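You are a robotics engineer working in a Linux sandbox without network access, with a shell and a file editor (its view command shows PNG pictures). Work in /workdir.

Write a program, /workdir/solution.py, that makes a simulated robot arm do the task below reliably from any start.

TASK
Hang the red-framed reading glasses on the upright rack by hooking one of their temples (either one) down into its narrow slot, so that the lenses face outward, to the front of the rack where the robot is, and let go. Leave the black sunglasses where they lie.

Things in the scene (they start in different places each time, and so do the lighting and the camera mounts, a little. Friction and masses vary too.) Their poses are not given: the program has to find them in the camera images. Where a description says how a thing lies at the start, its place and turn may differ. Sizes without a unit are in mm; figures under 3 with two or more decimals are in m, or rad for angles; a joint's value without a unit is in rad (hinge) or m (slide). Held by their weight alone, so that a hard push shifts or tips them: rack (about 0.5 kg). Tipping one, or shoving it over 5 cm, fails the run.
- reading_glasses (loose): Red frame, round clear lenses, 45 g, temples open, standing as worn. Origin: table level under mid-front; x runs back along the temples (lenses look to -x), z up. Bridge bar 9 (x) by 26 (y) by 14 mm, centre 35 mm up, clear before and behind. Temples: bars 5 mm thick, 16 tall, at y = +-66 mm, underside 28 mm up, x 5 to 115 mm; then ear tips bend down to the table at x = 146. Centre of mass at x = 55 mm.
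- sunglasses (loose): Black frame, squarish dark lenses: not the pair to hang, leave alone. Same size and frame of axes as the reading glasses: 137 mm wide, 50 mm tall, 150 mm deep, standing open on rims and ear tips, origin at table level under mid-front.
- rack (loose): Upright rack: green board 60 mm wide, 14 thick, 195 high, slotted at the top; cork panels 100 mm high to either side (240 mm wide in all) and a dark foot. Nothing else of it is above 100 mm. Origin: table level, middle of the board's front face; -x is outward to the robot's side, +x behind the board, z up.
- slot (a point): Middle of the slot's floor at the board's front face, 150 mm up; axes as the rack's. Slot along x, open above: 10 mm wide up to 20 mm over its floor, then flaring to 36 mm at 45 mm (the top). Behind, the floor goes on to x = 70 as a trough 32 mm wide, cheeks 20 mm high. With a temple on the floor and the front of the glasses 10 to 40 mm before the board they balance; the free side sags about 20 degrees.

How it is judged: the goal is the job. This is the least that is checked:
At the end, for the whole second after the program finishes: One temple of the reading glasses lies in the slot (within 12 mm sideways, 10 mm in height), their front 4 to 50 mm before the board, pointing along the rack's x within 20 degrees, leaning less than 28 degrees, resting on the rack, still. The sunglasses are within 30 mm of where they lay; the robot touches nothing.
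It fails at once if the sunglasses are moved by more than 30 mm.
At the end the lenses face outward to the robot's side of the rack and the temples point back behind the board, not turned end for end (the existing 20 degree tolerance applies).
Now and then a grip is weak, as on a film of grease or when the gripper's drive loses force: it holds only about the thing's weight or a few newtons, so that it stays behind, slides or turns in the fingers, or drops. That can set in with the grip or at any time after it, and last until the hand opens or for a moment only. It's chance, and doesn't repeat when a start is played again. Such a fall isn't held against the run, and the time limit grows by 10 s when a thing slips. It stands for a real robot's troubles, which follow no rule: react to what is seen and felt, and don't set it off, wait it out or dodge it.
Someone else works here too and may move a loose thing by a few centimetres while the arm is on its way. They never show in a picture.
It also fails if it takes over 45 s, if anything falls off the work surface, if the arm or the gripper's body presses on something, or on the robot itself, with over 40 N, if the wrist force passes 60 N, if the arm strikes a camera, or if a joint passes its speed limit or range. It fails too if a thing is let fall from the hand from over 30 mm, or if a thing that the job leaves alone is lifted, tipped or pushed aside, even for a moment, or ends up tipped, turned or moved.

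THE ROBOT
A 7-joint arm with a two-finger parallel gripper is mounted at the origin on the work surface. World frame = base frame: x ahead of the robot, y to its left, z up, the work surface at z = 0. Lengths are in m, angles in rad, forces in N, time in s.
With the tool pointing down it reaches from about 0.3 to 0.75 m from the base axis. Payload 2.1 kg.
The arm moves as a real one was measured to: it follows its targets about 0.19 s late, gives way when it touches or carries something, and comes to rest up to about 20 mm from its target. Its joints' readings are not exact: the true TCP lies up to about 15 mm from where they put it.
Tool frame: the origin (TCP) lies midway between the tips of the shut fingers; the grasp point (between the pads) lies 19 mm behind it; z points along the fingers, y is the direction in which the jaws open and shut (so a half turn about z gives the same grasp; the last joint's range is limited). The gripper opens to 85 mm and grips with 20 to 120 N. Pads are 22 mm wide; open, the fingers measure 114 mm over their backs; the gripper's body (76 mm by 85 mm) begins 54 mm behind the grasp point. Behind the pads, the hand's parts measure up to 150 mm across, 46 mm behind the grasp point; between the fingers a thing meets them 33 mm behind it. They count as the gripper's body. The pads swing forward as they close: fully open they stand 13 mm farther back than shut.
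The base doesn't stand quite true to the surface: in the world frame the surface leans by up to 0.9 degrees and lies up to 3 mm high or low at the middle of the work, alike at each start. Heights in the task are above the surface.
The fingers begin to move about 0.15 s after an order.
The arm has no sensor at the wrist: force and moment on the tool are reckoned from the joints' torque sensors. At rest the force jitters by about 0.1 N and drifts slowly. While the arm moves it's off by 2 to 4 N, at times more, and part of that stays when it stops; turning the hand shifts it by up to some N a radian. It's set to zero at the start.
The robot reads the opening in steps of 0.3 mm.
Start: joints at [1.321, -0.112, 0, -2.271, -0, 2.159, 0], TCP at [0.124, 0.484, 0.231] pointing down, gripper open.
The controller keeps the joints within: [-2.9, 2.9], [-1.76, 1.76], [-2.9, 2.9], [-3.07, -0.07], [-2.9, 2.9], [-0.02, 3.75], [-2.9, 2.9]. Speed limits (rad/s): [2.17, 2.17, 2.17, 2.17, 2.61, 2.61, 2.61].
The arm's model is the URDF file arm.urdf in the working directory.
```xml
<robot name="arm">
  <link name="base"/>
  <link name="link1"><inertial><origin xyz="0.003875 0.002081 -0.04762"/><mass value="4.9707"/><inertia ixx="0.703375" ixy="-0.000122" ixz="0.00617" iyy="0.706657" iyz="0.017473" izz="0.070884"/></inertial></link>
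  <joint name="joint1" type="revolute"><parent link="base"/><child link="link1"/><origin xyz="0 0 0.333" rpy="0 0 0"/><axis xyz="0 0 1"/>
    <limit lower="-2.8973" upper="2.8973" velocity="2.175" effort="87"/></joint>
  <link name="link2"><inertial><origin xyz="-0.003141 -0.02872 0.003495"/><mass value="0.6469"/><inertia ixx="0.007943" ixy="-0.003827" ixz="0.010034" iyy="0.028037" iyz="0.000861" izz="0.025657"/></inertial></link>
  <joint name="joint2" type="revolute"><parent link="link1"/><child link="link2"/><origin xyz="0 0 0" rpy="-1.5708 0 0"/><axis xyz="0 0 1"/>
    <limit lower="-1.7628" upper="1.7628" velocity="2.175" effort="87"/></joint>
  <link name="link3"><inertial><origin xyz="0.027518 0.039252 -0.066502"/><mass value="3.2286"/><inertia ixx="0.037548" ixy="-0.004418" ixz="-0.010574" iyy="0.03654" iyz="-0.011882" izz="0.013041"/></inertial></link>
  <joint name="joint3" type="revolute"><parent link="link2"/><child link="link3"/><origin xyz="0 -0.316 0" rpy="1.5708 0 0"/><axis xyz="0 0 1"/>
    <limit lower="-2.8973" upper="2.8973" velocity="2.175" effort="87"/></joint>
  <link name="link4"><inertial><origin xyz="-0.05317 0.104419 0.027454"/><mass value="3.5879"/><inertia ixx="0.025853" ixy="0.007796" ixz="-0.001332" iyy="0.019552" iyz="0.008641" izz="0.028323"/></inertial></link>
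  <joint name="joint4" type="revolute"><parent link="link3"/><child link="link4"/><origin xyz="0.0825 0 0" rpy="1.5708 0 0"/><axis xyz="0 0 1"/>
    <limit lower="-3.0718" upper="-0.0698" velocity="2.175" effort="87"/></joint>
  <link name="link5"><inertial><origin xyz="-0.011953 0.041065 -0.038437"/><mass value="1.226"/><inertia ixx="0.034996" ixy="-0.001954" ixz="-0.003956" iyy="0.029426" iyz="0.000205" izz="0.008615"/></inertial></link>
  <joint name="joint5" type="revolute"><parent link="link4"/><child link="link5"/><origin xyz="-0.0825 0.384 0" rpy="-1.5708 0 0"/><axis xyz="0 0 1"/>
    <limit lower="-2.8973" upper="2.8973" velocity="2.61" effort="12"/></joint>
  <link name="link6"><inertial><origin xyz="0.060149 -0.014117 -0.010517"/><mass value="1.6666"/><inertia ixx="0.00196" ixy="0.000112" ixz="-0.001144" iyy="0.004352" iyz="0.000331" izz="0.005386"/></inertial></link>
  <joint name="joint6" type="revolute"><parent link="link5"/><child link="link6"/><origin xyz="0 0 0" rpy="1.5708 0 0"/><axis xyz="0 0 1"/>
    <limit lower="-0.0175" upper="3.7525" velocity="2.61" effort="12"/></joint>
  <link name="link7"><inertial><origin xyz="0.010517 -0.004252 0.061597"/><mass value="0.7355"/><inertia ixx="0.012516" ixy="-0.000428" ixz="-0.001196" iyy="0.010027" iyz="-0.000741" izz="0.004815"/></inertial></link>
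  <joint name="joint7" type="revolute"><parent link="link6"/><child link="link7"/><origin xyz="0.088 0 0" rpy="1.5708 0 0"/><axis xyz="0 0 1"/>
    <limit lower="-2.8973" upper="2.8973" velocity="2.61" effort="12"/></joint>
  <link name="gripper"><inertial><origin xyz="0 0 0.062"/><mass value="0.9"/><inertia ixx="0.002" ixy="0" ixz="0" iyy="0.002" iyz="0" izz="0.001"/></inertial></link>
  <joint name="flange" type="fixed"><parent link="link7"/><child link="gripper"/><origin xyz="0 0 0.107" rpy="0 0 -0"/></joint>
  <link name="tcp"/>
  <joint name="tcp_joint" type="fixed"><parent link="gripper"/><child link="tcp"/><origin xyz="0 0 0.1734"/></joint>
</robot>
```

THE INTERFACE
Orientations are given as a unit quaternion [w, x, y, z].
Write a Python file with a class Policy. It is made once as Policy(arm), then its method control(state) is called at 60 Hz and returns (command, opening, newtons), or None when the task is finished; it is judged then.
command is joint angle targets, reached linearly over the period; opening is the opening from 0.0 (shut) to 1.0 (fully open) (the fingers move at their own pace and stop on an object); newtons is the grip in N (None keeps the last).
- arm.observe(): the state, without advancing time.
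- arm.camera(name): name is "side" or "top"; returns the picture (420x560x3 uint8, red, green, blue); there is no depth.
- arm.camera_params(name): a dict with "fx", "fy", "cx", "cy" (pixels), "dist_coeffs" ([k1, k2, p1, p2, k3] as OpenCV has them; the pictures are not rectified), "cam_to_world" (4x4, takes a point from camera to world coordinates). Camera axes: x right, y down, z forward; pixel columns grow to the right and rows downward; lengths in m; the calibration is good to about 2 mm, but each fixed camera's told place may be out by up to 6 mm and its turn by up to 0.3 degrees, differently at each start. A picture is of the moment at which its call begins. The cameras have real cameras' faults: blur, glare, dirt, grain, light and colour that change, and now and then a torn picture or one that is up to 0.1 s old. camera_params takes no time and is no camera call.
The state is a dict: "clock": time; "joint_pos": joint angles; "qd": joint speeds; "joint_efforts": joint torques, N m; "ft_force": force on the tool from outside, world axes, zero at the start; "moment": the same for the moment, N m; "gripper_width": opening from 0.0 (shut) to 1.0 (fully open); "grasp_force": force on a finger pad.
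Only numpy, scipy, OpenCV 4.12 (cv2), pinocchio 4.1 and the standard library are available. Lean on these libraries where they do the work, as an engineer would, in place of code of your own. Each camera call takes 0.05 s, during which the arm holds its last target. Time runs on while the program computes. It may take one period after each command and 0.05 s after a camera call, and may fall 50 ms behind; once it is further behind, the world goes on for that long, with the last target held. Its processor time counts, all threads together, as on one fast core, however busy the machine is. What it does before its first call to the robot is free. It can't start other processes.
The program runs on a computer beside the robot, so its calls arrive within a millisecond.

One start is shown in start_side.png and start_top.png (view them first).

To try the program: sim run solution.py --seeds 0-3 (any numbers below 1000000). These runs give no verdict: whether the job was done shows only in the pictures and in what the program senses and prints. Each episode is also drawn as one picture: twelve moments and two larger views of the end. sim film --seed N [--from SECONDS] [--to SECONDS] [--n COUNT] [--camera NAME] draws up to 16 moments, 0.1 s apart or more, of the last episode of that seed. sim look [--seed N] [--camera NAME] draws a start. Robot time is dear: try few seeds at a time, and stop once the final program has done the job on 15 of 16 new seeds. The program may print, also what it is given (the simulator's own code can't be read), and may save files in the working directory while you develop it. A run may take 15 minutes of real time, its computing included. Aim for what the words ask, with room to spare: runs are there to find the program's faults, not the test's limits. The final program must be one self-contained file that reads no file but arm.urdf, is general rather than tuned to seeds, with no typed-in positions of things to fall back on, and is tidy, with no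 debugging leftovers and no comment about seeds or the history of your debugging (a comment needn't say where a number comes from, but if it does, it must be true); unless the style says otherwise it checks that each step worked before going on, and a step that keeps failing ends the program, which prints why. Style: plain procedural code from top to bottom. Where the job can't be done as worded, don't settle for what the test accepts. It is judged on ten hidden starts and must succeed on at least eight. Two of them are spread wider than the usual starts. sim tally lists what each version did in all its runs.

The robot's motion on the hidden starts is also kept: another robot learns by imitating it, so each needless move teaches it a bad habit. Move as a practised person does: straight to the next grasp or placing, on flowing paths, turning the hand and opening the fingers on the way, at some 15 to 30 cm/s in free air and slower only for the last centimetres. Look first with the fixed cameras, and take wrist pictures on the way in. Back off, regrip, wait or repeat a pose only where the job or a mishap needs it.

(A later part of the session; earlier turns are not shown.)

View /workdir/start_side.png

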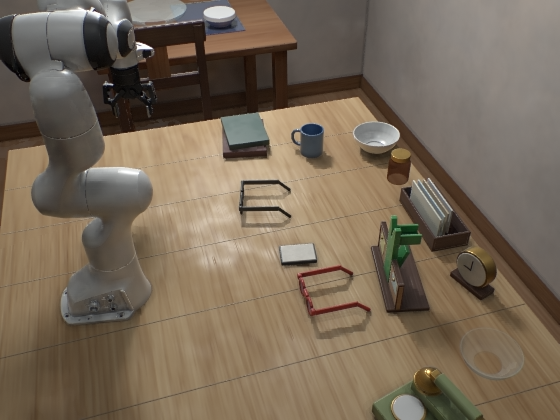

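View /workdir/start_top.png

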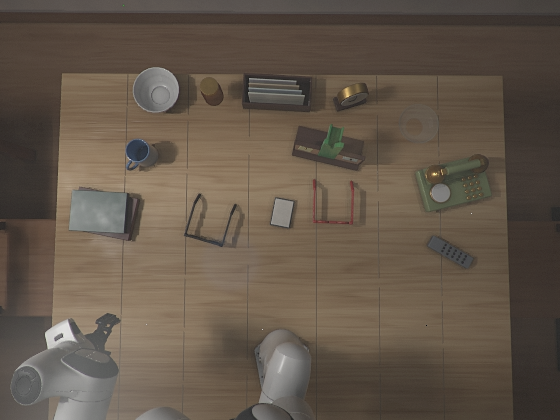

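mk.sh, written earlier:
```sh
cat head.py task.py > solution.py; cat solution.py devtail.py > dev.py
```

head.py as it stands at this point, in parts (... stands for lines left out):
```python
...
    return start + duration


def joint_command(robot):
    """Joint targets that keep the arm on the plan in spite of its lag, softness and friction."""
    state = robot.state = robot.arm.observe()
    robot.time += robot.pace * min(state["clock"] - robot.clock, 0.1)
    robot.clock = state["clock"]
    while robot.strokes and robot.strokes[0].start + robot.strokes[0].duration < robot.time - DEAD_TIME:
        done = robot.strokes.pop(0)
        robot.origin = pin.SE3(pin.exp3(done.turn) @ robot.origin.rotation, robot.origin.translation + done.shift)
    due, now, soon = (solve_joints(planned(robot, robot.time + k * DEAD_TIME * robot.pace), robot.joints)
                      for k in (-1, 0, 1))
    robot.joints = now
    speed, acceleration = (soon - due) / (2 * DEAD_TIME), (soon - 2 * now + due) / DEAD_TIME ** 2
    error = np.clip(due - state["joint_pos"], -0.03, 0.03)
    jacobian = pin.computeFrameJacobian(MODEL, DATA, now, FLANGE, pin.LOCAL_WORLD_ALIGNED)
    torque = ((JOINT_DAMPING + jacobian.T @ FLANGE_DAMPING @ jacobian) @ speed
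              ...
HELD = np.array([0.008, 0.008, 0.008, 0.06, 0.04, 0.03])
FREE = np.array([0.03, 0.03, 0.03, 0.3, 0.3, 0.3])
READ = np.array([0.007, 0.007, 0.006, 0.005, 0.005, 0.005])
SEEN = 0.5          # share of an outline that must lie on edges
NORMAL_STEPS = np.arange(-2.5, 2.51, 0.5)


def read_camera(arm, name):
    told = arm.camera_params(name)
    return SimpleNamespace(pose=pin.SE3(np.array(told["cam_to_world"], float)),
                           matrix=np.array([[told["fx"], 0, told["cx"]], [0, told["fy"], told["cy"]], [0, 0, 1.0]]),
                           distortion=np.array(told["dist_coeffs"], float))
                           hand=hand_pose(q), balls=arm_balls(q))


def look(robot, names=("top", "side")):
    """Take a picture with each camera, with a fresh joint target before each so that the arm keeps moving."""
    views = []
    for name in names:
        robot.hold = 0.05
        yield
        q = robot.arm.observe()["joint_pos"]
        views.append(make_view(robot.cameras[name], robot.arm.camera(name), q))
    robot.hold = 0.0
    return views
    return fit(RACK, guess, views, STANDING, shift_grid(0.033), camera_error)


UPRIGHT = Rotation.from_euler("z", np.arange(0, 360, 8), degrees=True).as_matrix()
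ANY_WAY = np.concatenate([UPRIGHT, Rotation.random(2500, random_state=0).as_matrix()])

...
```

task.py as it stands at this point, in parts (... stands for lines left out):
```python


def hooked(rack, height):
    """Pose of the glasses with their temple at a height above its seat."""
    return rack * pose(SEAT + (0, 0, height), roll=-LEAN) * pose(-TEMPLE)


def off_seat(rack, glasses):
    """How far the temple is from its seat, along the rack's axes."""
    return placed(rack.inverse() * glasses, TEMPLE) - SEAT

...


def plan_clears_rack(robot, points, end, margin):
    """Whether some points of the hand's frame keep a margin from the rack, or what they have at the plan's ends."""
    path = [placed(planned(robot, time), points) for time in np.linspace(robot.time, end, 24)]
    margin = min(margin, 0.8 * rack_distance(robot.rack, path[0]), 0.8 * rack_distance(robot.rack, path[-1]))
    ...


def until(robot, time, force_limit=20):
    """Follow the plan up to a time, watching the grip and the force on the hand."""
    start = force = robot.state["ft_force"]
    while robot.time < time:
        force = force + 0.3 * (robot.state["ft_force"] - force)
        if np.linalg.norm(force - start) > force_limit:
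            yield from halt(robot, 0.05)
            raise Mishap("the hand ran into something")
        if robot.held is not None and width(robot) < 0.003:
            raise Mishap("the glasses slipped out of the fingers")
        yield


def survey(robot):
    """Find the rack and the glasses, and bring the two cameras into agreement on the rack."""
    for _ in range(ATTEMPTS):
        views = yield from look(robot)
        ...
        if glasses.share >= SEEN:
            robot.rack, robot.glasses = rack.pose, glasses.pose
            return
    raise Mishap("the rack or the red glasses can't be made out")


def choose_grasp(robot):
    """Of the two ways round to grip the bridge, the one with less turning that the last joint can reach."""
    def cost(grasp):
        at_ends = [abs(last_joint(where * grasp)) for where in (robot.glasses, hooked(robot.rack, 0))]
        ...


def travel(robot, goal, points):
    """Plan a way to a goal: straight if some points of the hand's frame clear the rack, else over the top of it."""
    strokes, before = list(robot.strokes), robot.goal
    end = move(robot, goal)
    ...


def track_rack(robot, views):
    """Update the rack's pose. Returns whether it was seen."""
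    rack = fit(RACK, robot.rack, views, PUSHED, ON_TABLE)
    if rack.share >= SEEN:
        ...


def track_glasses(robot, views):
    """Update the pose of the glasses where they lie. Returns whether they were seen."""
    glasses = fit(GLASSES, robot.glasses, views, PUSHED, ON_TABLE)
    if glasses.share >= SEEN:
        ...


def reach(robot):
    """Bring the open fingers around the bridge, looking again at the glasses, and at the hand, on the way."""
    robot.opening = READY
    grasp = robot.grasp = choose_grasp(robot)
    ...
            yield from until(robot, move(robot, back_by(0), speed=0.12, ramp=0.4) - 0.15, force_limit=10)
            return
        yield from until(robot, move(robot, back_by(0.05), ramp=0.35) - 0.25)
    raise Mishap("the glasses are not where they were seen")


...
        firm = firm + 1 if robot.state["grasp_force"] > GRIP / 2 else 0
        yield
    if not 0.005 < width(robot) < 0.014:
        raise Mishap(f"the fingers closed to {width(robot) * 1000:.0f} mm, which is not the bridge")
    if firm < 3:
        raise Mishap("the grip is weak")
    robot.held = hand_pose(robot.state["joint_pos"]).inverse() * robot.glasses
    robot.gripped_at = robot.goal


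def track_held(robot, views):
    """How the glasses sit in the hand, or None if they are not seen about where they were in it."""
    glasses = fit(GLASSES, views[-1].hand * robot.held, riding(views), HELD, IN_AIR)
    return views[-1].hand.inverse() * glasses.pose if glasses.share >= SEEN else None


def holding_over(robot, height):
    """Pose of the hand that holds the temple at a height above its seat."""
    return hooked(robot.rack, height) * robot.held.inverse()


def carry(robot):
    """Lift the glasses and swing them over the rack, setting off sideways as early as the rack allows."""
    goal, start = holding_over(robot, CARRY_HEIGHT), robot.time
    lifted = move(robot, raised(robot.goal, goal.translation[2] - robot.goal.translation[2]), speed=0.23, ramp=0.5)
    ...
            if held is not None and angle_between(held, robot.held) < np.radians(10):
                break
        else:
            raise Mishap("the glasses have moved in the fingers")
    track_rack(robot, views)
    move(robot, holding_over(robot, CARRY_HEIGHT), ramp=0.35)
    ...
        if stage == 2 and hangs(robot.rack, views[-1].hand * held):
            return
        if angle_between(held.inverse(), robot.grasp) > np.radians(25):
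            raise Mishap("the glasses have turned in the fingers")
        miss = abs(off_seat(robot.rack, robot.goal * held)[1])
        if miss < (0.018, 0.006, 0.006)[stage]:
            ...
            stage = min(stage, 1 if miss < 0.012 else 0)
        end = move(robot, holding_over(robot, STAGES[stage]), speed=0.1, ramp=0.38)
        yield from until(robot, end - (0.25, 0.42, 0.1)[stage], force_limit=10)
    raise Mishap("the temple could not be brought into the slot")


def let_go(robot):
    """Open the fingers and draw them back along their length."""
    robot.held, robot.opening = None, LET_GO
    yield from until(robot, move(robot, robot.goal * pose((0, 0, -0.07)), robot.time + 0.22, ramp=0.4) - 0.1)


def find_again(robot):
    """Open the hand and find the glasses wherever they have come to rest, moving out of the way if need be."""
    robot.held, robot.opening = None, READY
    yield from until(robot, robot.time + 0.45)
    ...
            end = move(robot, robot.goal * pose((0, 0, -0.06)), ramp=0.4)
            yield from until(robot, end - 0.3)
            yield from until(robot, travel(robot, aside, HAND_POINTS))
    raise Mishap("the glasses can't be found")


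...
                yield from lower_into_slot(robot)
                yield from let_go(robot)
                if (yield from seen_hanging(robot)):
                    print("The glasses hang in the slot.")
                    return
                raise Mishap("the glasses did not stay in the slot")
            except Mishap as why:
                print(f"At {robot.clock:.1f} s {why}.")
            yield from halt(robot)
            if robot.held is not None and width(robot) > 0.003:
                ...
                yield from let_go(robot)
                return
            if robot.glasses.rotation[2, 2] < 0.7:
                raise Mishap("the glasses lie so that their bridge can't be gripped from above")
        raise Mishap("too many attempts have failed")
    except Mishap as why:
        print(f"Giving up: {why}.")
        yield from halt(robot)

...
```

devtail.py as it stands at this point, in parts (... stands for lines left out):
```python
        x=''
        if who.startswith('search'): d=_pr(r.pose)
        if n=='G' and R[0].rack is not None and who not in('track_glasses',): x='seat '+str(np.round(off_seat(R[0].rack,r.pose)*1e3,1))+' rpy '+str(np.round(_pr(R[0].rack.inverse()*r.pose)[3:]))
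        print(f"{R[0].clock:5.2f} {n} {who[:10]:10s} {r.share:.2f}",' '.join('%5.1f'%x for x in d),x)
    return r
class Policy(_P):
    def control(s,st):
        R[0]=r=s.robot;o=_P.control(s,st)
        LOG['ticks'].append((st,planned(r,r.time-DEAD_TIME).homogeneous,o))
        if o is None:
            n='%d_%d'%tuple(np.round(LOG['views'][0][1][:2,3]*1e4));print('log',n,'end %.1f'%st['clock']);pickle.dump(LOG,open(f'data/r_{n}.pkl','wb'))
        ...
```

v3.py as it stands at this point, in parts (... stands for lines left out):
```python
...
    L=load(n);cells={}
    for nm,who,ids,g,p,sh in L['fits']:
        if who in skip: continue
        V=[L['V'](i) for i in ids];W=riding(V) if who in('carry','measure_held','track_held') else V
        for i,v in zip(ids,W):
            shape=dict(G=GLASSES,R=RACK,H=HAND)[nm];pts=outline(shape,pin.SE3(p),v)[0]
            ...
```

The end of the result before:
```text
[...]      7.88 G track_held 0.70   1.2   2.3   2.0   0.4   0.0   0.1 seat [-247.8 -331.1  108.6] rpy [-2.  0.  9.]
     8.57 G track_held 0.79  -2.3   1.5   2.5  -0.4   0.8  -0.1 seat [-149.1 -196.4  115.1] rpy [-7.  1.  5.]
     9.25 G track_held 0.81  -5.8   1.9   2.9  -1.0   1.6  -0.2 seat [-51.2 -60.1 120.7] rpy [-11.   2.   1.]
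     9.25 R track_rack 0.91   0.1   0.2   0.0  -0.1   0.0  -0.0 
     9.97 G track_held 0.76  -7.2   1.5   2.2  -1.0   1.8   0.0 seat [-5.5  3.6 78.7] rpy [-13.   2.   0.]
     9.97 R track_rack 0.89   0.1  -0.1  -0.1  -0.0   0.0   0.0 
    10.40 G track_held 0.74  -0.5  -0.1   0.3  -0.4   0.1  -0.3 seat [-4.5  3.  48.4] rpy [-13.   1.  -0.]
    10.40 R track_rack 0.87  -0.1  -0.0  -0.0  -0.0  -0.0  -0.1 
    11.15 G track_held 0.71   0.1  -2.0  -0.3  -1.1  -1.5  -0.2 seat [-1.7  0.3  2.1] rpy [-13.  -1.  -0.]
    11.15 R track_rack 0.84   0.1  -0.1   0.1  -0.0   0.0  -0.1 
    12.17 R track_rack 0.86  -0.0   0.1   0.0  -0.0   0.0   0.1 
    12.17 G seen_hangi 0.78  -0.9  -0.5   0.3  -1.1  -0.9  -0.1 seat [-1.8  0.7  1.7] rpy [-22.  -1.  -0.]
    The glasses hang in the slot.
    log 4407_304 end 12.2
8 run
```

```bash
cd /workdir; cat > b1.py <<'E'
from v3 import *
import glob,os
np.set_printoptions(precision=1,suppress=True,linewidth=200)
out=[];ims=[]
for f in sorted(glob.glob('data/r_*'),key=os.path.getmtime):
    L=load(f[7:-4]);G=L['fits'][-1];Rk=L['fits'][-2];V=[L['V'](i) for i in G[2]];g=pin.SE3(G[4]);r=pin.SE3(Rk[4])
    o=[off_seat(r,g)[1]]
    tight=np.array([.005,.005,.0002,.002,.002,.02]);Z=np.zeros((1,3))
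    o.append(off_seat(fit(RACK,r,V[:1],tight,Z).pose,fit(GLASSES,g,V[:1],tight,Z).pose)[1])
    o.append((r.inverse()*fit(RACK,r,V[:1],tight,Z).pose).translation[1])
    o.append((r.inverse()*fit([(COVER if c==DARK else c,p) for c,p in RACK],r,V[:1],tight,Z).pose).translation[1])
    out.append(np.array(o)*1e3)
    X,Y=np.meshgrid(np.arange(130,-50,-.5),np.arange(50,-50,-.5),indexing='ij');P=placed(r,np.c_[X.ravel(),Y.ravel(),np.full(X.size,166)]/1e3)
    im=cv2.remap(L['views'][G[2][0]][4][...,::-1].copy(),np.float32(project(V[0],P)[0].reshape(*X.shape,2)),None,cv2.INTER_CUBIC);im[::4,100]=255;ims.append(im)
print(np.array(out),np.mean(out,0));cv2.imwrite('pics/z.png',np.vstack([np.hstack(ims[:6]),np.hstack(ims[6:12])]))
E
python3 b1.py; python3 - <<'E'
import sys;sys.path.insert(0,'/workdir')
import os;os.chdir('/workdir')
from v3 import *
cv2.imwrite('pics/z2.png',np.vstack(sum([curves(n) for n in ['4415_392','4200_301','4291_374']],[])))
E
```

View /workdir/pics/z.png

View /workdir/pics/z2.png

```text
[[ 1.7  1.5  0.1  0. ]
 [ 1.   1.5 -0.6  0. ]
 [ 1.7  1.5 -0.1  0. ]
 [ 1.1  1.1 -0.3 -0.4]
 [ 0.8  0.2  0.4  0. ]
 [ 1.1  1.   0.  -0.2]
 [ 1.   0.8 -0.1  0.1]
 [ 2.1  2.2 -0.2  0.1]
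 [ 2.   1.6  0.3  0. ]
 [ 1.4  1.1  0.2  0.6]
 [ 2.4  2.   0.7  1.2]
 [ 0.7  1.3 -0.6 -0.2]] [ 1.4  1.3 -0.   0.1]
```

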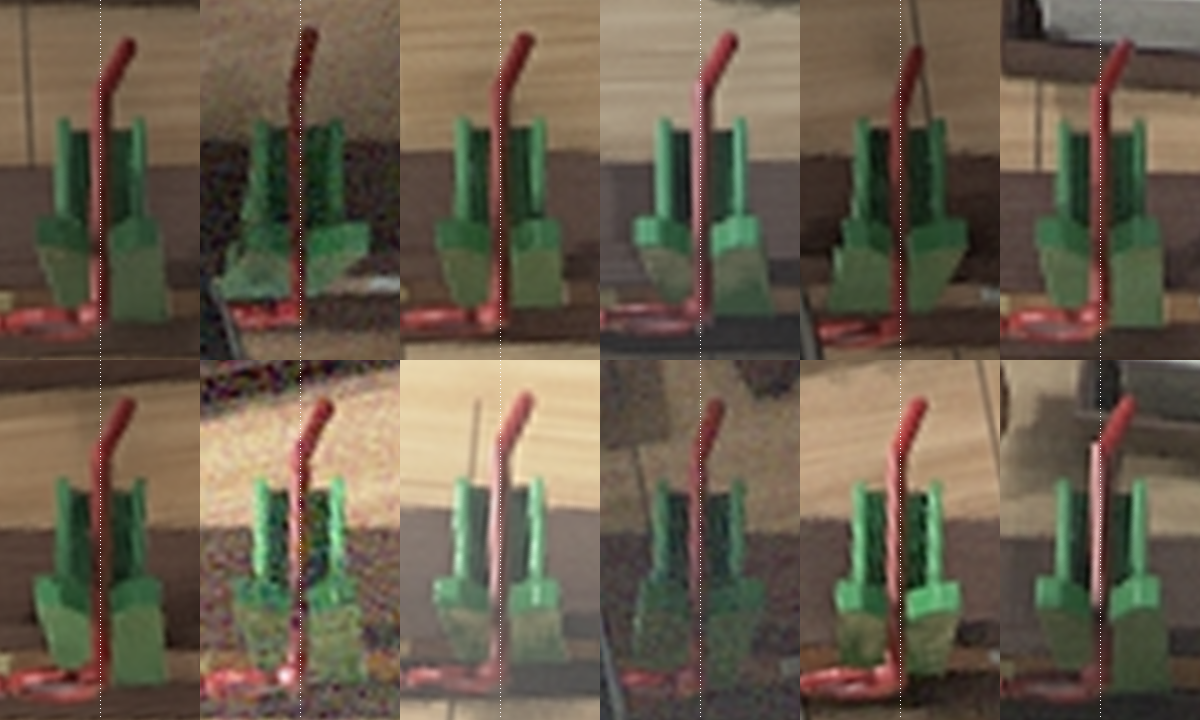

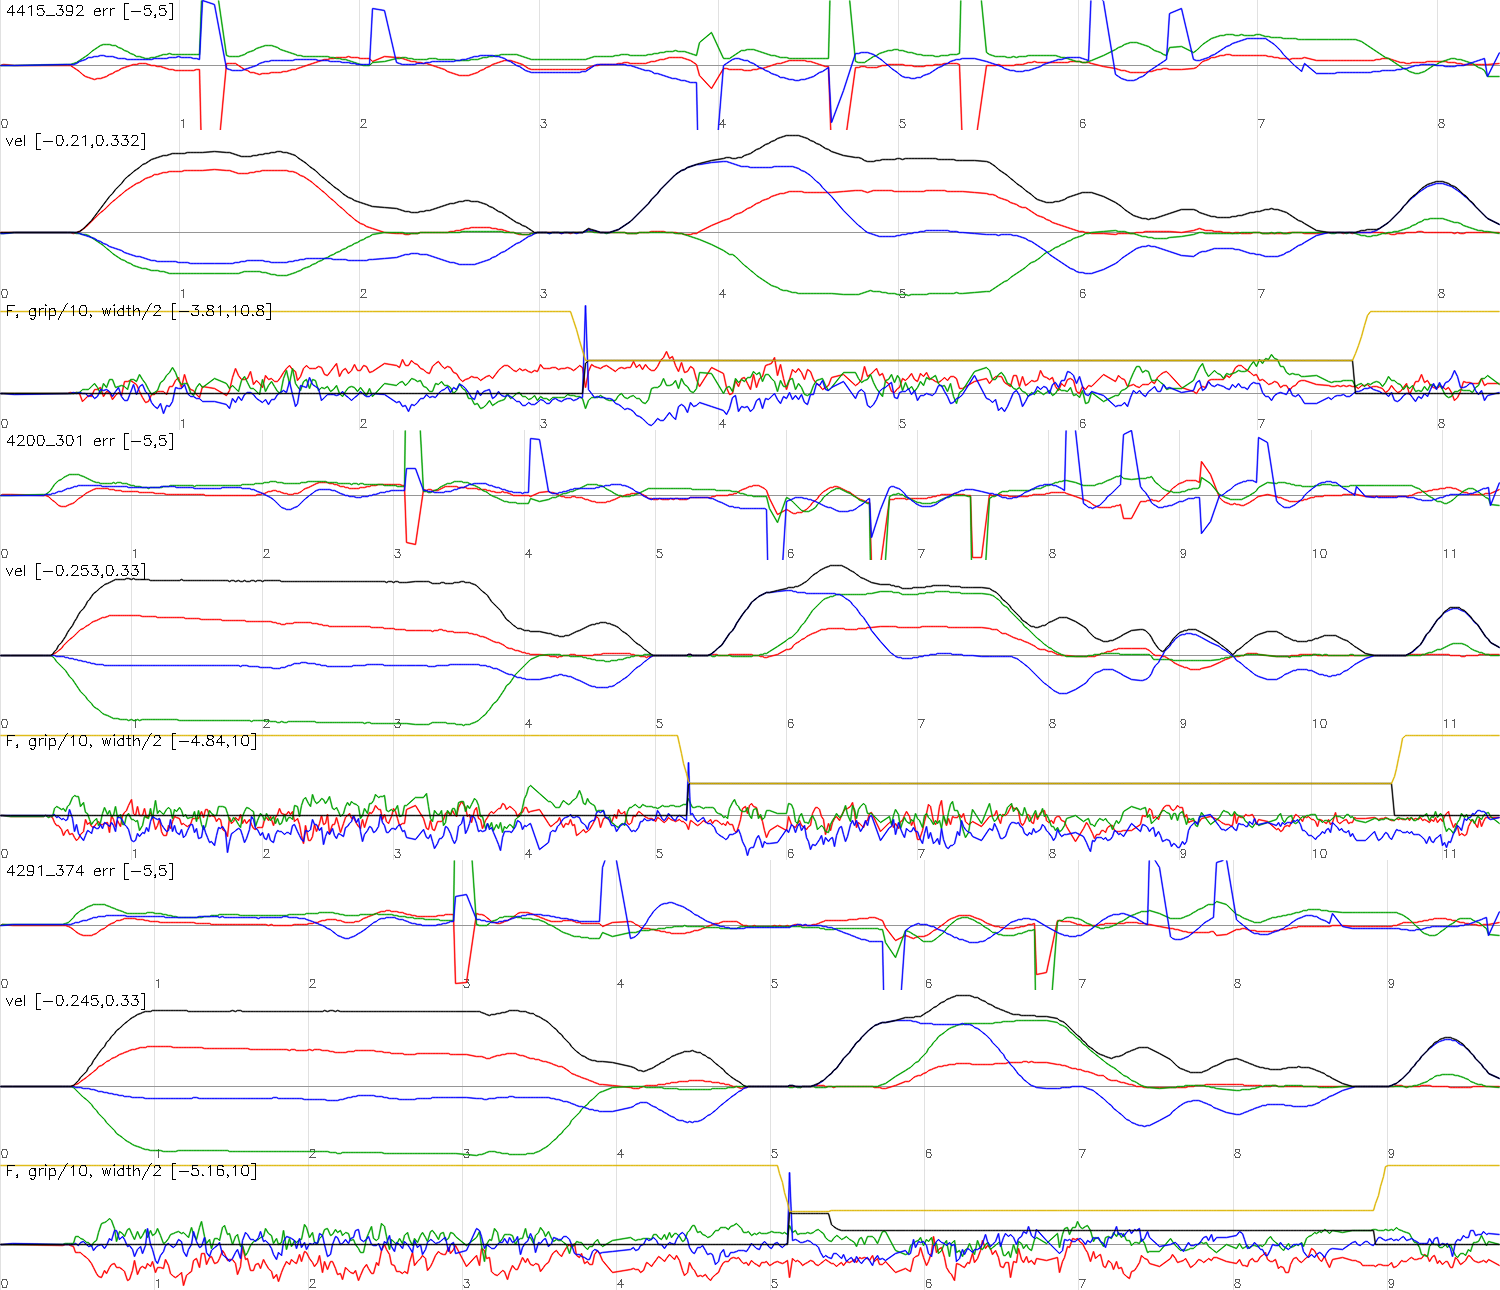

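```bash
cd /workdir; python3 - <<'E'
s=open('head.py').read()
s=s.replace('''    robot.clock = state["clock"]
''','''    robot.clock = state["clock"]
    robot.force += min(elapsed / 0.05, 1) * (state["ft_force"] - robot.force)
    robot.idle_force += min(elapsed / 1.5, 1) * (state["ft_force"] - robot.idle_force)
''').replace('''    robot.time += robot.pace * min(state["clock"] - robot.clock, 0.1)
''','''    elapsed = state["clock"] - robot.clock
    robot.time += robot.pace * min(elapsed, 0.1)
''')
a=s.index("def joint_command");b=s.index("    due, now, soon")
body=s[a:b]
s=s[:a]+'''def advance(robot):
    """Read the arm afresh, since pictures and computing take time, and move the plan's time on."""
    state = robot.state = robot.arm.observe()
    elapsed, robot.clock = state["clock"] - robot.clock, state["clock"]
    robot.force += min(elapsed / 0.05, 1) * (state["ft_force"] - robot.force)
    robot.idle_force += min(elapsed / 1.5, 1) * (state["ft_force"] - robot.idle_force)
    robot.time += robot.pace * min(elapsed, 0.1)
    while robot.strokes and robot.strokes[0].start + robot.strokes[0].duration < robot.time - DEAD_TIME:
        done = robot.strokes.pop(0)
        robot.origin = pin.SE3(pin.exp3(done.turn) @ robot.origin.rotation, robot.origin.translation + done.shift)


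def joint_command(robot):
    """Joint targets that keep the arm on the plan in spite of its lag, softness and friction."""
'''+s[b:]
s=s.replace('due - state["joint_pos"]','due - robot.state["joint_pos"]')
open('head.py','w').write(s)
E
cat > task.py <<'E'

# ------------------------------------------------------------------------------------------------------- job

GRASP = pin.SE3(np.array([[0.0, 1, 0], [1, 0, 0], [0, 0, -1]]), np.array([0, 0, 0.019]))   # in the glasses' frame
TEMPLE = np.array([0.025, -0.066, 0.036])   # the point of the hooked temple that goes to the board's face
SEAT = np.array([0, 0.001, 0.158])          # where the cameras see that point when the temple lies in the slot
LEAN = np.radians(12)                       # of the glasses as they go in; it also keeps the wrist out of the top view
SAG = np.radians(21)                        # of the glasses as they hang
CARRY_HEIGHT, HOVER_HEIGHT = 0.12, 0.06     # of the temple above its seat
OVER_RACK = 0.205
RACK_BLOCKS = [box((-21, 87), (-120, 120), (0, 10)), box((0, 14), (-120, 120), (0, 100)),
               box((0, 14), (-30, 30), (0, 195)), box((14, 70), (-22, 22), (40, 170))]
HAND_POINTS = np.vstack([box((-12, 12), (-38, 38), (-25, 0)), box((-18, 18), (-68, 68), (-100, -75, -50)),
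                         cylinder(40, (-180, -140, -100))])
ATTEMPTS = 5


def raised(where, height):
    return pose((0, 0, height)) * where


def hooked(rack, height, lean=LEAN):
    """Pose of the glasses with their temple at a height above its seat."""
    return rack * pose(SEAT + (0, 0, height), roll=-lean) * pose(-TEMPLE)


def holding_over(robot, height):
    """Pose of the hand that holds the temple at a height above its seat."""
    return hooked(robot.rack, height) * robot.held.inverse()


def off_seat(rack, glasses):
    """How far the temple is from its seat, along the rack's axes."""
    return placed(rack.inverse() * glasses, TEMPLE) - SEAT


def hangs(rack, glasses):
    """Whether the temple lies in the slot where the glasses balance, the lenses to the front."""
    roll, pitch, yaw = np.degrees(np.abs(pin.rpy.matrixToRpy((rack.inverse() * glasses).rotation)))
    return np.all(np.abs(off_seat(rack, glasses)) < (0.016, 0.006, 0.007)) and roll < 27 and max(pitch, yaw) < 15


def rack_distance(rack, points):
    """Least distance to the rack of those points that are not above it."""
    local = placed(rack.inverse(), points)
    local = local[local[:, 2] < OVER_RACK]
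    return min(np.linalg.norm(local - np.clip(local, block[0], block[-1]), axis=1).min(initial=1.0)
               for block in RACK_BLOCKS)


def plan_clears_rack(robot, points, end):
    """Whether some points of the hand's frame keep a margin from the rack, or what they have at the plan's ends."""
    path = [placed(planned(robot, time), points) for time in np.linspace(robot.time, end, 24)]
    margin = min(0.035, 0.8 * rack_distance(robot.rack, np.vstack([path[0], path[-1]])))
    return rack_distance(robot.rack, np.vstack(path)) >= margin


def travel(robot, goal, points):
    """Plan a way to a goal: straight if some points of the hand's frame clear the rack, else over the top of it."""
    strokes, before = list(robot.strokes), robot.goal
    end = move(robot, goal)
    if plan_clears_rack(robot, points, end):
        return end
    robot.strokes, robot.goal = strokes, before
    rise = max(OVER_RACK + 0.015 - placed(before, points)[:, 2].min(), 0)
    end = move(robot, raised(before, rise), ramp=0.4) if rise else robot.time
    end = move(robot, raised(goal, robot.goal.translation[2] - goal.translation[2]), end - 0.3)
    return move(robot, goal, end - 0.4)


def width(robot):
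    return robot.state["gripper_width"] * 0.085


def pressing(robot, newtons):
    return np.linalg.norm(robot.force - robot.idle_force) > newtons


def check_grip(robot):
    if robot.held is not None and width(robot) < 0.003:
        raise Mishap("the glasses slipped out of the fingers")


def until(robot, time, force_limit=18):
    """Follow the plan up to a time, watching the grip and the force on the hand."""
    while robot.time < time:
        check_grip(robot)
        if pressing(robot, force_limit):
            yield from halt(robot, 0.05)
            raise Mishap("the hand ran into something")
        yield


def track_rack(robot, views):
    """Update the rack's pose. Returns whether it was seen."""
    rack = fit(RACK, robot.rack, views, PUSHED, ON_TABLE)
    if rack.share >= SEEN:
        robot.rack = rack.pose
    return rack.share >= SEEN


def track_glasses(robot, views):
    """Update the pose of the glasses where they lie. Returns whether they were seen."""
    glasses = fit(GLASSES, robot.glasses, views, PUSHED, ON_TABLE)
    if glasses.share >= SEEN:
        robot.glasses = glasses.pose
    return glasses.share >= SEEN


def see_held(robot, views):
    """How the glasses sit in the hand, or None if they are not seen about where they were in it."""
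    glasses = fit(GLASSES, views[-1].hand * robot.held, riding(views), HELD, IN_AIR)
    return views[-1].hand.inverse() * glasses.pose if glasses.share >= SEEN else None


def survey(robot):
    """Find the rack and the glasses, and bring the two cameras into agreement on the rack."""
    for _ in range(ATTEMPTS):
        views = yield from look(robot)
        rack = search_rack(views, camera_error=0.005)
        if rack.share < CLEAR:
            continue
        for view, correction in zip(views, rack.corrections):
            view.pose = pose(correction) * view.pose
        glasses = search_glasses(views, UPRIGHT, ON_SURFACE, STANDING)
        if glasses.share >= CLEAR:
            robot.rack, robot.glasses = rack.pose, glasses.pose
            for camera, view in zip(robot.cameras, views):
                camera.pose = view.pose
            return
    raise Mishap("the rack or the red glasses can't be made out")


def choose_grasp(robot):
    """Of the two ways round to grip the bridge, the one with less turning that the last joint can reach."""
    def cost(grasp):
        at_ends = [abs(last_joint(where * grasp)) for where in (robot.glasses, hooked(robot.rack, 0))]
        return angle_between(robot.goal, robot.glasses * grasp) + 100 * max(max(at_ends) - 2.7, 0)
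    return min((GRASP, GRASP * pose(yaw=np.pi)), key=cost)


def reach(robot):
    """Bring the open fingers around the bridge, looking again at the glasses, and at the hand, on the way."""
    def back_by(distance):
        return pose(-robot.misread) * robot.glasses * raised(robot.grasp, distance)

    robot.opening, robot.grasp, end = READY, choose_grasp(robot), robot.time
    aside = (robot.goal.inverse() * back_by(0)).translation
    if np.linalg.norm(aside[:2]) > 0.015 or angle_between(robot.goal, back_by(0)) > 0.3:
        if aside[2] < 0.04:
            end = move(robot, robot.goal * pose((0, 0, aside[2] - 0.05)), ramp=0.35)
            yield from until(robot, end - 0.2)
        end = travel(robot, back_by(0.09), HAND_POINTS)
    if end - robot.time > 1.5:
        yield from until(robot, end - 1.0)
        track_glasses(robot, (yield from look(robot)))
        move(robot, back_by(0.09), ramp=0.4)
    if aside[2] > 0.07 or end > robot.time:
        yield from until(robot, move(robot, back_by(0.05), end - 0.5, ramp=0.45) - 0.45)

    for _ in range(ATTEMPTS):
        views = yield from look(robot)
        if not track_glasses(robot, views):
            continue
        hand = fit(HAND, views[-1].hand, views[-1:], READ, IN_AIR)
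        if hand.share >= SEEN - 0.05:
            robot.misread = hand.pose.translation - views[-1].hand.translation
        if np.linalg.norm((robot.goal.inverse() * back_by(0)).translation[:2]) < 0.02:
            yield from until(robot, move(robot, back_by(0), speed=0.12, ramp=0.4) - 0.15, force_limit=10)
            return
        yield from until(robot, move(robot, back_by(0.05), ramp=0.35) - 0.25)
    raise Mishap("the glasses are not where they were seen")


def grip(robot):
    robot.opening = 0.0
    end, firm = robot.time + 0.8, 0
    while firm < 3 and robot.time < end:
        firm = firm + 1 if robot.state["grasp_force"] > 10 else 0
        yield
    if not 0.005 < width(robot) < 0.014:
        raise Mishap(f"the fingers closed to {width(robot) * 1000:.0f} mm, which is not the bridge")
    if firm < 3:
        raise Mishap("the grip is weak")
    robot.held = hand_pose(robot.state["joint_pos"]).inverse() * robot.glasses
    robot.gripped_at = robot.goal


def carry(robot):
    """Lift the glasses and swing them over the rack, setting off sideways as early as the rack allows."""
    goal, start = holding_over(robot, CARRY_HEIGHT), robot.time
    lifted = move(robot, raised(robot.goal, goal.translation[2] - robot.goal.translation[2]), speed=0.22, ramp=0.5)
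    strokes, before = list(robot.strokes), robot.goal
    for set_off in np.arange(start + 0.35, lifted, 0.15):
        robot.strokes, robot.goal = list(strokes), before
        end = max(move(robot, goal, set_off, speed=0.24, ramp=0.7), lifted)
        if plan_clears_rack(robot, placed(robot.held, GLASSES_SPINE), end):
            break

    for moment in np.linspace(start + 0.55, end - 0.7, max(round((end - start - 0.55) / 0.7), 2)):
        yield from until(robot, moment)
        for _ in range(2):
            views = yield from look(robot)
            held = see_held(robot, views)
            if held is not None and angle_between(held, robot.held) < np.radians(10):
                break
        else:
            raise Mishap("the glasses have moved in the fingers")
    track_rack(robot, views)
    move(robot, holding_over(robot, CARRY_HEIGHT), ramp=0.35)
    end = move(robot, holding_over(robot, HOVER_HEIGHT), end - 0.5, ramp=0.45)
    yield from until(robot, end - 0.45)


def lower_into_slot(robot):
    """Lower the temple onto its seat, watching both the rack and the glasses all the way."""
    deadline, seated_at, temples, unseen = robot.time + 8, None, [], 0
    while robot.time < deadline:
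        views = yield from look(robot)
        check_grip(robot)
        held = see_held(robot, views)
        unseen = 0 if track_rack(robot, views) and held is not None else unseen + 1
        if unseen == 3:
            raise Mishap("the glasses or the rack are not seen where they should be")
        if unseen:
            continue
        if angle_between(held.inverse(), robot.grasp) > np.radians(25):
            raise Mishap("the glasses have turned in the fingers")
        temples.append(placed(held, TEMPLE))
        robot.held = pin.SE3(held.rotation, np.median(temples[-3:], axis=0) - held.rotation @ TEMPLE)
        height = off_seat(robot.rack, views[-1].hand * held)[2]
        miss = off_seat(robot.rack, robot.goal * robot.held)

        if seated_at is None:
            aimed = move(robot, holding_over(robot, HOVER_HEIGHT), ramp=0.3)
            if abs(miss[0]) < 0.025 and abs(miss[1]) < 0.018:
                seated_at = move(robot, holding_over(robot, 0), speed=0.075, ramp=0.35)
            else:
                yield from until(robot, aimed - 0.25)
        elif abs(miss[0]) > 0.014 or abs(miss[1]) > 0.007 or pressing(robot, 10):
            # The rack has moved or is in the way: straight up out of the slot, then aim anew.
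            yield from halt(robot, 0.08)
            rise = max(HOVER_HEIGHT - off_seat(robot.rack, robot.goal * robot.held)[2], 0)
            yield from until(robot, move(robot, raised(robot.goal, rise), ramp=0.25) - 0.25, force_limit=30)
            seated_at, temples = None, []
        elif height > 0.02:
            seated_at = max(seated_at, move(robot, pose(-robot.rack.rotation @ miss) * robot.goal, ramp=0.2))
        elif robot.time > seated_at - 0.15:
            if hangs(robot.rack, views[-1].hand * held):
                return
            seated_at = move(robot, holding_over(robot, 0), ramp=0.3)
    raise Mishap("the temple could not be brought into the slot")


def let_go(robot):
    """Open the fingers and draw them back along their length."""
    robot.held, robot.opening = None, LET_GO
    yield from until(robot, move(robot, robot.goal * pose((0, 0, -0.07)), robot.time + 0.22, ramp=0.4) - 0.1)


def check_hanging(robot):
    for _ in range(3):
        views = yield from look(robot)
        track_rack(robot, views)
        glasses = fit(GLASSES, hooked(robot.rack, 0, SAG), views, HELD, IN_AIR)
        if glasses.share >= SEEN and hangs(robot.rack, glasses.pose):
            return
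    raise Mishap("the glasses did not stay in the slot")


def set_down(robot):
    """Take glasses that have turned in the fingers back to where they were picked up, and stand them there."""
    views = yield from look(robot)
    hand = views[-1].hand
    glasses = search_glasses(riding(views), ANY_WAY, hand.translation[2] + np.arange(-0.08, 0.05, 0.02), FREE)
    if glasses.share >= SEEN:
        robot.held = hand.inverse() * glasses.pose
    points = np.vstack([HAND_POINTS, placed(robot.held, GLASSES_SPINE)])
    place = robot.gripped_at * robot.grasp.inverse()
    corners = placed(place.inverse() * robot.gripped_at * robot.held, GLASSES_CORNERS)
    lowest = corners[corners[:, 2].argmin()]
    # Ear tips that hang low touch down at their old place first, and the front then swings down after them.
    forward = min(0.148 - lowest[0], 0.06) if lowest[2] < -0.06 else 0
    touching = pose(place.rotation @ (forward, 0, max(-lowest[2], 0.01))) * robot.gripped_at
    end = travel(robot, touching, points)
    end = move(robot, raised(robot.gripped_at, 0.002), end - 0.3, speed=0.1, ramp=0.4)
    yield from until(robot, end - 0.6)
    while robot.time < end and not pressing(robot, 8):
        yield
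    yield from halt(robot, 0.05)


def find_again(robot):
    """Open the hand and find the glasses wherever they have come to rest, moving out of the way if need be."""
    robot.held, robot.opening = None, READY
    yield from until(robot, robot.time + 0.45, force_limit=40)
    for attempt in range(3):
        views = yield from look(robot)
        track_rack(robot, views)
        found = [fit(GLASSES, robot.glasses, views, STANDING, ON_TABLE),
                 fit(GLASSES, hooked(robot.rack, 0, SAG), views, HELD, IN_AIR),
                 search_glasses(views, UPRIGHT, ON_SURFACE, STANDING)]
        if max(found, key=lambda glasses: glasses.score).share < 0.85:
            found.append(search_glasses(views, ANY_WAY, np.arange(0.02, 0.2, 0.02), FREE))
        glasses = max(found, key=lambda glasses: glasses.score)
        if glasses.share >= (CLEAR if glasses.pose.rotation[2, 2] > 0.9 or attempt else 0.9):
            robot.glasses = glasses.pose
            return
        if attempt == 0:
            yield from until(robot, move(robot, robot.goal * pose((0, 0, -0.06)), ramp=0.4) - 0.3)
            side = -1 if glasses.pose.translation[1] > 0.1 else 1
            aside = pin.SE3(robot.goal.rotation, np.array([0.38, glasses.pose.translation[1] + side * 0.3, 0.27]))
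            yield from until(robot, travel(robot, aside, HAND_POINTS))
    raise Mishap("the glasses can't be found")


def hang_glasses(robot):
    try:
        yield from survey(robot)
        for _ in range(ATTEMPTS):
            try:
                yield from reach(robot)
                yield from grip(robot)
                yield from carry(robot)
                yield from lower_into_slot(robot)
                yield from let_go(robot)
                yield from check_hanging(robot)
                print("The glasses hang in the slot.")
                return
            except Mishap as why:
                print(f"At {robot.clock:.1f} s {why}.")
            yield from halt(robot)
            try:
                if robot.held is not None:
                    check_grip(robot)
                    yield from set_down(robot)
            except Mishap:
                yield from halt(robot)
            yield from find_again(robot)
            if hangs(robot.rack, robot.glasses):
                yield from let_go(robot)
                yield from check_hanging(robot)
                print("The glasses came to rest in the slot.")
                return
            if robot.glasses.rotation[2, 2] < 0.7:
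                raise Mishap("the glasses lie so that their bridge can't be gripped from above")
        raise Mishap("too many attempts have failed")
    except Mishap as why:
        print(f"Giving up: {why}.")
        yield from halt(robot)


class Policy:
    def __init__(self, arm):
        state = arm.observe()
        hand = hand_pose(state["joint_pos"])
        self.robot = SimpleNamespace(
            arm=arm, cameras=[read_camera(arm, name) for name in ("top", "side")],
            state=state, clock=state["clock"], force=np.zeros(3), idle_force=np.zeros(3),
            # The plan: its time and how fast that runs, where it began, its strokes and where they end.
            time=0.0, pace=1.0, origin=hand, strokes=[], goal=hand,
            joints=np.array(state["joint_pos"]), hold=0.0, opening=1.0,
            # What has been seen: poses in the world, the hand's offset from its reading, the glasses in the hand.
            rack=None, glasses=None, misread=np.zeros(3), held=None, grasp=None, gripped_at=None)
        self.steps = hang_glasses(self.robot)

    def control(self, state):
        self.robot.state = state
        try:
            next(self.steps)
        except StopIteration:
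            return None
        advance(self.robot)
        return joint_command(self.robot), self.robot.opening, GRIP
E
python3 - <<'E'
s=open('/workdir/head.py').read()
s=s.replace("SEEN = 0.5          # share of an outline that must lie on edges","SEEN, CLEAR = 0.5, 0.65     # share of an outline that must lie on edges, when it is followed and when it is searched for")
s=s.replace('def look(robot, names=("top", "side")):','def look(robot):').replace("for name in names:","for camera in robot.cameras:").replace("make_view(robot.cameras[name], robot.arm.camera(name), q)","make_view(camera, robot.arm.camera(camera.name), q)")
s=s.replace("SimpleNamespace(pose=pin.SE3(np.array(told","SimpleNamespace(name=name, pose=pin.SE3(np.array(told")
s=s.replace("UPRIGHT = Rot","ON_SURFACE = [GLASSES_SPINE[:, 2].mean()]\nUPRIGHT = Rot")
open('/workdir/head.py','w').write(s)
s=open('/workdir/devtail.py').read()
s=s.replace("LOG['ticks'].append((st,","""if r.held is not None and DROP and not T0: T0.append(r.clock)
        if o and T0 and DROP[0]<r.clock-T0[0]<DROP[0]+DROP[1]: o=(o[0],DROP[2],o[2])
        LOG['ticks'].append((r.state,""").replace("R=[None]","R=[None];T0=[];DROP=None")
s=s.replace("        print(f\"{R","        if not(who=='track_rack' and abs(d).max()<2 and r.share>.7) and not(who=='see_held' and r.share>.7 and abs(d[3:]).max()<3 and QUIET): print(f\"{R").replace("DROP=None","DROP=None;QUIET=False")
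open('/workdir/devtail.py','w').write(s)
E
sed -i "s/'track_held')/'track_held','see_held')/" v3.py; sh mk.sh; sim run dev.py --seeds 15-18 | grep -v drawn | cut -c1-200
```

```text
seed 15: ran (8.86 s, 0.12 s of it while the program computed)
  peaks (forces smoothed over 0.04 s; joint_speed as a share of its limit): {'wrist_N': 2.23, 'joint_speed': 0.31}
  printed:
     0.07 R search_rac 0.96 650.5 159.8  -0.9  -0.5  -0.1   1.4 
     0.07 G search_gla 0.89 410.4 393.8   1.2  -0.5   0.6 -20.7 
     1.06 G track_glas 0.90  -0.0   0.0   0.0  -0.0   0.0  -0.0 
     2.01 G track_glas 0.90   0.2  -0.2   0.0  -0.0   0.0   0.1 
     2.01 H reach      0.49  -7.4  -0.2   0.9   0.0   0.1  -0.0 
     3.84 G see_held   0.86  -2.9   1.6   1.4   0.6   1.2  -0.3 seat [-233.5  165.6  -44. ] rpy [ -0.   2. -22.]
     4.76 G see_held   0.82  -2.5   9.4  -1.5   1.1   1.9  -0.4 seat [-68.9  55.9 113.6] rpy [-7.  2. -7.]
     5.41 G see_held   0.81  -2.8  11.0  -3.5   1.2   1.1  -0.4 seat [-2.  10.6 81.6] rpy [-11.   1.  -0.]
     5.54 G see_held   0.81  -0.1   0.4  -0.7   0.2  -0.0  -0.1 seat [-3.  11.4 63.6] rpy [-10.   1.  -0.]
     5.67 G see_held   0.82  -0.1   0.2   0.0   0.0   0.4  -0.1 seat [-2.6  9.8 52.9] rpy [-11.   1.  -0.]
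     5.81 G see_held   0.80   0.0   0.2  -0.2   0.2  -0.0  -0.1 seat [-1.5  5.  45.7] rpy [-11.   1.  -0.]
     5.94 G see_held   0.81  -0.1   0.4  -0.2  -0.2  -0.3  -0.2 seat [-1.   0.2 38.5] rpy [-11.   0.  -0.]
     6.08 G see_held   0.81  -0.5   0.1   0.7  -0.2   0.4   0.0 seat [-1.  -0.5 28.9] rpy [-12.   0.  -0.]
     6.21 G see_held   0.81  -0.4  -0.4   1.2   0.1   0.1   0.1 seat [-1.2  0.1 18.5] rpy [-12.   1.  -0.]
     6.34 G see_held   0.80   0.3  -1.5  -0.7  -0.9  -0.7   0.1 seat [-1.1  0.9  8.9] rpy [-12.  -0.  -0.]
     6.47 G see_held   0.73  -0.3   0.1   0.3  -0.1  -0.3  -0.1 seat [-1.1  0.2  2.8] rpy [-13.  -0.  -0.]
     7.49 G check_hang 0.83  -1.1  -1.0   0.3  -0.8   0.2  -0.2 seat [-1.1 -0.3  0.8] rpy [-22.   0.  -0.]
    The glasses hang in the slot.
    log 4170_348 end 7.5
seed 16: ran (11.27 s, 0.09 s of it while the program computed)
  peaks (forces smoothed over 0.04 s; joint_speed as a share of its limit): {'wrist_N': 2.71, 'joint_speed': 0.35}; upsets: ['rack was moved 20 mm at 2.8 s']
  printed:
     0.07 R search_rac 0.89 638.8 -45.9   1.1  -0.6  -0.6  -9.7 
     0.07 G search_gla 0.95 484.0 -314.4   1.9   0.0  -0.1  -7.0 
     3.09 G track_glas 0.95   0.1  -0.0   0.1   0.0  -0.0   0.1 
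     4.04 G track_glas 0.89   0.3   0.4  -0.1  -0.0  -0.0  -0.1 
     4.04 H reach      0.69  -3.4   1.8   0.2   0.0   0.1  -0.0 
     5.86 G see_held   0.75  -0.8   0.3   1.1   0.4   0.2  -0.1 seat [ -77.3 -352.4  -53.5] rpy [1. 1. 2.]
     6.53 G see_held   0.74  -2.2   0.9   1.7  -0.8   0.9  -0.5 seat [ -51.3 -229.8   95.1] rpy [-5.  1.  1.]
     7.17 G see_held   0.81  -4.8   0.2   1.9  -0.5   1.0  -0.0 seat [-20.  -76.8 118.4] rpy [-10.   1.   0.]
     7.17 R track_rack 0.68  20.0  -2.8  -0.4  -0.0  -0.1   0.1 
     7.83 G see_held   0.81  -5.6   0.6   2.1  -0.4   1.5  -0.5 seat [-5.1  1.  88.8] rpy [-12.   1.  -0.]
     7.96 G see_held   0.79  -0.7  -0.4   0.5   0.1   0.2   0.1 seat [-4.6  1.7 72.5] rpy [-12.   2.  -0.]
     8.09 G see_held   0.83  -0.3  -1.1  -0.6  -0.7  -0.4   0.1 seat [-5.   0.9 59.9] rpy [-13.   1.  -0.]
     8.22 G see_held   0.83  -0.0  -0.5  -0.1  -0.1  -0.0  -0.1 seat [-3.   1.7 49.5] rpy [-13.   1.   0.]
     8.36 G see_held   0.79   0.0  -0.5   0.3  -0.2   0.0  -0.1 seat [-0.3  0.1 39.4] rpy [-13.  -0.   0.]
     8.49 G see_held   0.79  -0.0  -0.4   0.8   0.3   0.6  -0.1 seat [ 0.7 -1.7 27.6] rpy [-12.   1.  -0.]
     8.62 G see_held   0.80  -0.1  -1.2   0.4  -0.5  -0.4   0.2 seat [ 0.4 -2.1 18.5] rpy [-13.   0.   0.]
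     8.76 G see_held   0.77  -0.2  -0.3   0.4  -0.2  -0.0  -0.3 seat [-0.   0.1  9.8] rpy [-13.   0.  -0.]
     8.89 G see_held   0.75  -0.5  -0.3   0.1  -0.3  -0.3   0.0 seat [-0.8  0.5  1.8] rpy [-13.  -0.  -0.]
     9.91 G check_hang 0.85  -2.4   0.1   0.3  -0.7   0.4   0.1 seat [-2.   0.5  0.8] rpy [-22.   0.   0.]
    The glasses hang in the slot.
    log 4205_81 end 9.9
seed 17: ran (9.61 s, 0.24 s of it while the program computed)
  peaks (forces smoothed over 0.04 s; joint_speed as a share of its limit): {'wrist_N': 2.62, 'joint_speed': 0.38}
  printed:
     0.12 R search_rac 0.98 698.7 -63.9   0.4  -0.4  -0.5 -11.8 
     0.12 G search_gla 0.98 398.1 242.0  -0.4  -0.6   0.5  -6.0 
     1.39 G track_glas 0.97  -0.0   0.2   0.0  -0.0   0.0  -0.0 
     2.34 G track_glas 0.94   0.0   0.0   0.1   0.0   0.0  -0.0 
     2.34 H reach      0.76 -12.3   1.2  -1.5   0.0   0.1  -0.0 
     4.14 G see_held   0.88  -1.0   1.1   0.5   0.4   0.9  -0.8 seat [-322.1  171.7  -48.8] rpy [-0.  2.  5.]
     4.83 G see_held   0.88  -0.8   5.3   0.0   1.0   0.8  -0.4 seat [-209.7  115.5   97.5] rpy [-4.  2.  3.]
     5.51 G see_held   0.79  -0.9  11.9  -2.0   1.3   1.2  -0.2 seat [-68.7  46.3 114.8] rpy [-8.  2.  1.]
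     6.16 G see_held   0.81  -0.3   9.0  -0.2   1.3   1.0  -0.5 seat [-1.4  8.5 84.1] rpy [-11.   1.  -0.]
     6.29 G see_held   0.81  -0.2   0.2  -0.8   0.5  -0.2   0.3 seat [-2.2  8.7 66.1] rpy [-10.   1.  -0.]
     6.42 G see_held   0.82  -0.4  -0.3  -0.6  -0.2  -0.1   0.0 seat [-2.9  7.5 55.2] rpy [-11.   1.   0.]
     6.56 G see_held   0.84  -0.3   0.1   0.8   0.2   0.1  -0.2 seat [-1.8  3.7 47.7] rpy [-11.   1.   0.]
     6.69 G see_held   0.83   0.4  -0.8  -0.5  -0.4  -0.2   0.1 seat [-0.6 -0.  38.6] rpy [-12.  -0.   0.]
     6.83 G see_held   0.86   0.2  -0.1   0.6  -0.1   0.2  -0.2 seat [-1.  -0.2 28.7] rpy [-12.  -0.   0.]
     6.96 G see_held   0.82  -0.8  -0.2   0.7   0.2   0.2   0.2 seat [-1.   0.5 18.5] rpy [-12.   0.   0.]
     7.09 G see_held   0.81   0.0  -0.3  -0.4  -0.1  -0.6  -0.1 seat [-0.5  0.9  8. ] rpy [-11.  -0.   0.]
     7.22 G see_held   0.77  -0.1  -0.5  -1.0  -0.9  -0.3  -0.3 seat [-1.6  0.4  0.9] rpy [-12.  -1.  -0.]
     8.24 G check_hang 0.81  -2.2  -0.7   0.5  -0.8   0.7   0.0 seat [-1.4 -0.2  1. ] rpy [-22.   1.   0.]
    The glasses hang in the slot.
    log 4475_425 end 8.3
seed 18: ran (10.6 s, 0.12 s of it while the program computed)
  peaks (forces smoothed over 0.04 s; joint_speed as a share of its limit): {'wrist_N': 1.82, 'joint_speed': 0.34}; upsets: ['rack was moved 35 mm at 4.0 s']
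  printed:
     0.12 R search_rac 0.87 620.7 -76.2  -2.7  -0.1  -0.3  11.9 
     0.12 G search_gla 0.94 425.4 -188.6  -2.4   0.9  -0.5 -18.9 
     2.62 G track_glas 0.93   0.1  -0.0  -0.0   0.0  -0.0   0.0 
     3.57 G track_glas 0.91   0.2   0.6  -0.0   0.0   0.0  -0.2 
     3.57 H reach      0.72  -5.2   5.9   4.9   0.1   0.2  -0.0 
     5.42 G see_held   0.84  -0.9   1.0   2.3   0.5   0.7  -0.3 seat [-226.2 -138.4  -50.5] rpy [  1.   1. -31.]
     5.97 G see_held   0.79   1.8   1.0   0.8  -0.7   0.5  -0.0 seat [-190.6 -120.7   72.2] rpy [ -2.  -0. -26.]
     6.50 G see_held   0.67   3.9   2.5   3.1   0.7   0.7   0.5 seat [-67.3 -47.4 116.5] rpy [ -7.  -0. -10.]
     6.50 R track_rack 0.81  30.6  16.6  -0.0  -0.0  -0.0  -0.2 
     7.15 G see_held   0.72   4.5   4.6   5.2  -1.0   0.7  -0.3 seat [ 5.9  4.9 90.9] rpy [-13.   1.  -0.]
     7.28 G see_held   0.71   0.1  -0.4  -0.2  -0.5  -0.3  -0.1 seat [ 6.5  4.3 74.7] rpy [-13.   1.  -0.]
     7.42 G see_held   0.70  -0.3  -0.5  -0.1  -0.2  -0.4   0.1 seat [ 4.2  3.6 62.1] rpy [-13.   0.  -0.]
     7.55 G see_held   0.74  -0.0  -0.3  -0.6   0.0   0.0  -0.1 seat [ 1.4  1.8 50.2] rpy [-13.  -0.  -0.]
     7.68 G see_held   0.75  -0.0  -0.4  -0.7  -0.1  -0.3  -0.1 seat [-1.2 -0.4 38.2] rpy [-13.  -1.  -0.]
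     7.82 G see_held   0.74  -0.3  -0.6  -0.7   0.1  -0.1   0.1 seat [-1.7 -0.5 25.7] rpy [-12.  -1.   0.]
     7.95 G see_held   0.72  -0.1  -0.7  -0.1  -0.6  -0.3  -0.0 seat [-0.8 -0.5 17.3] rpy [-13.  -1.  -0.]
     8.08 G see_held   0.71   0.3   0.1  -0.1   0.2   0.3  -0.2 seat [ 0.5 -0.4  7.4] rpy [-13.  -1.  -0.]
     8.22 G see_held   0.71  -0.1  -0.4   0.5  -0.2  -0.2   0.2 seat [-0.2  0.   1. ] rpy [-13.  -1.   0.]
     9.23 G check_hang 0.82  -0.0  -0.7   0.7  -0.9   0.1   0.1 seat [0.1 0.1 1.3] rpy [-22.   0.   0.]
    The glasses hang in the slot.
    log 4302_135 end 9.2
4 run
```

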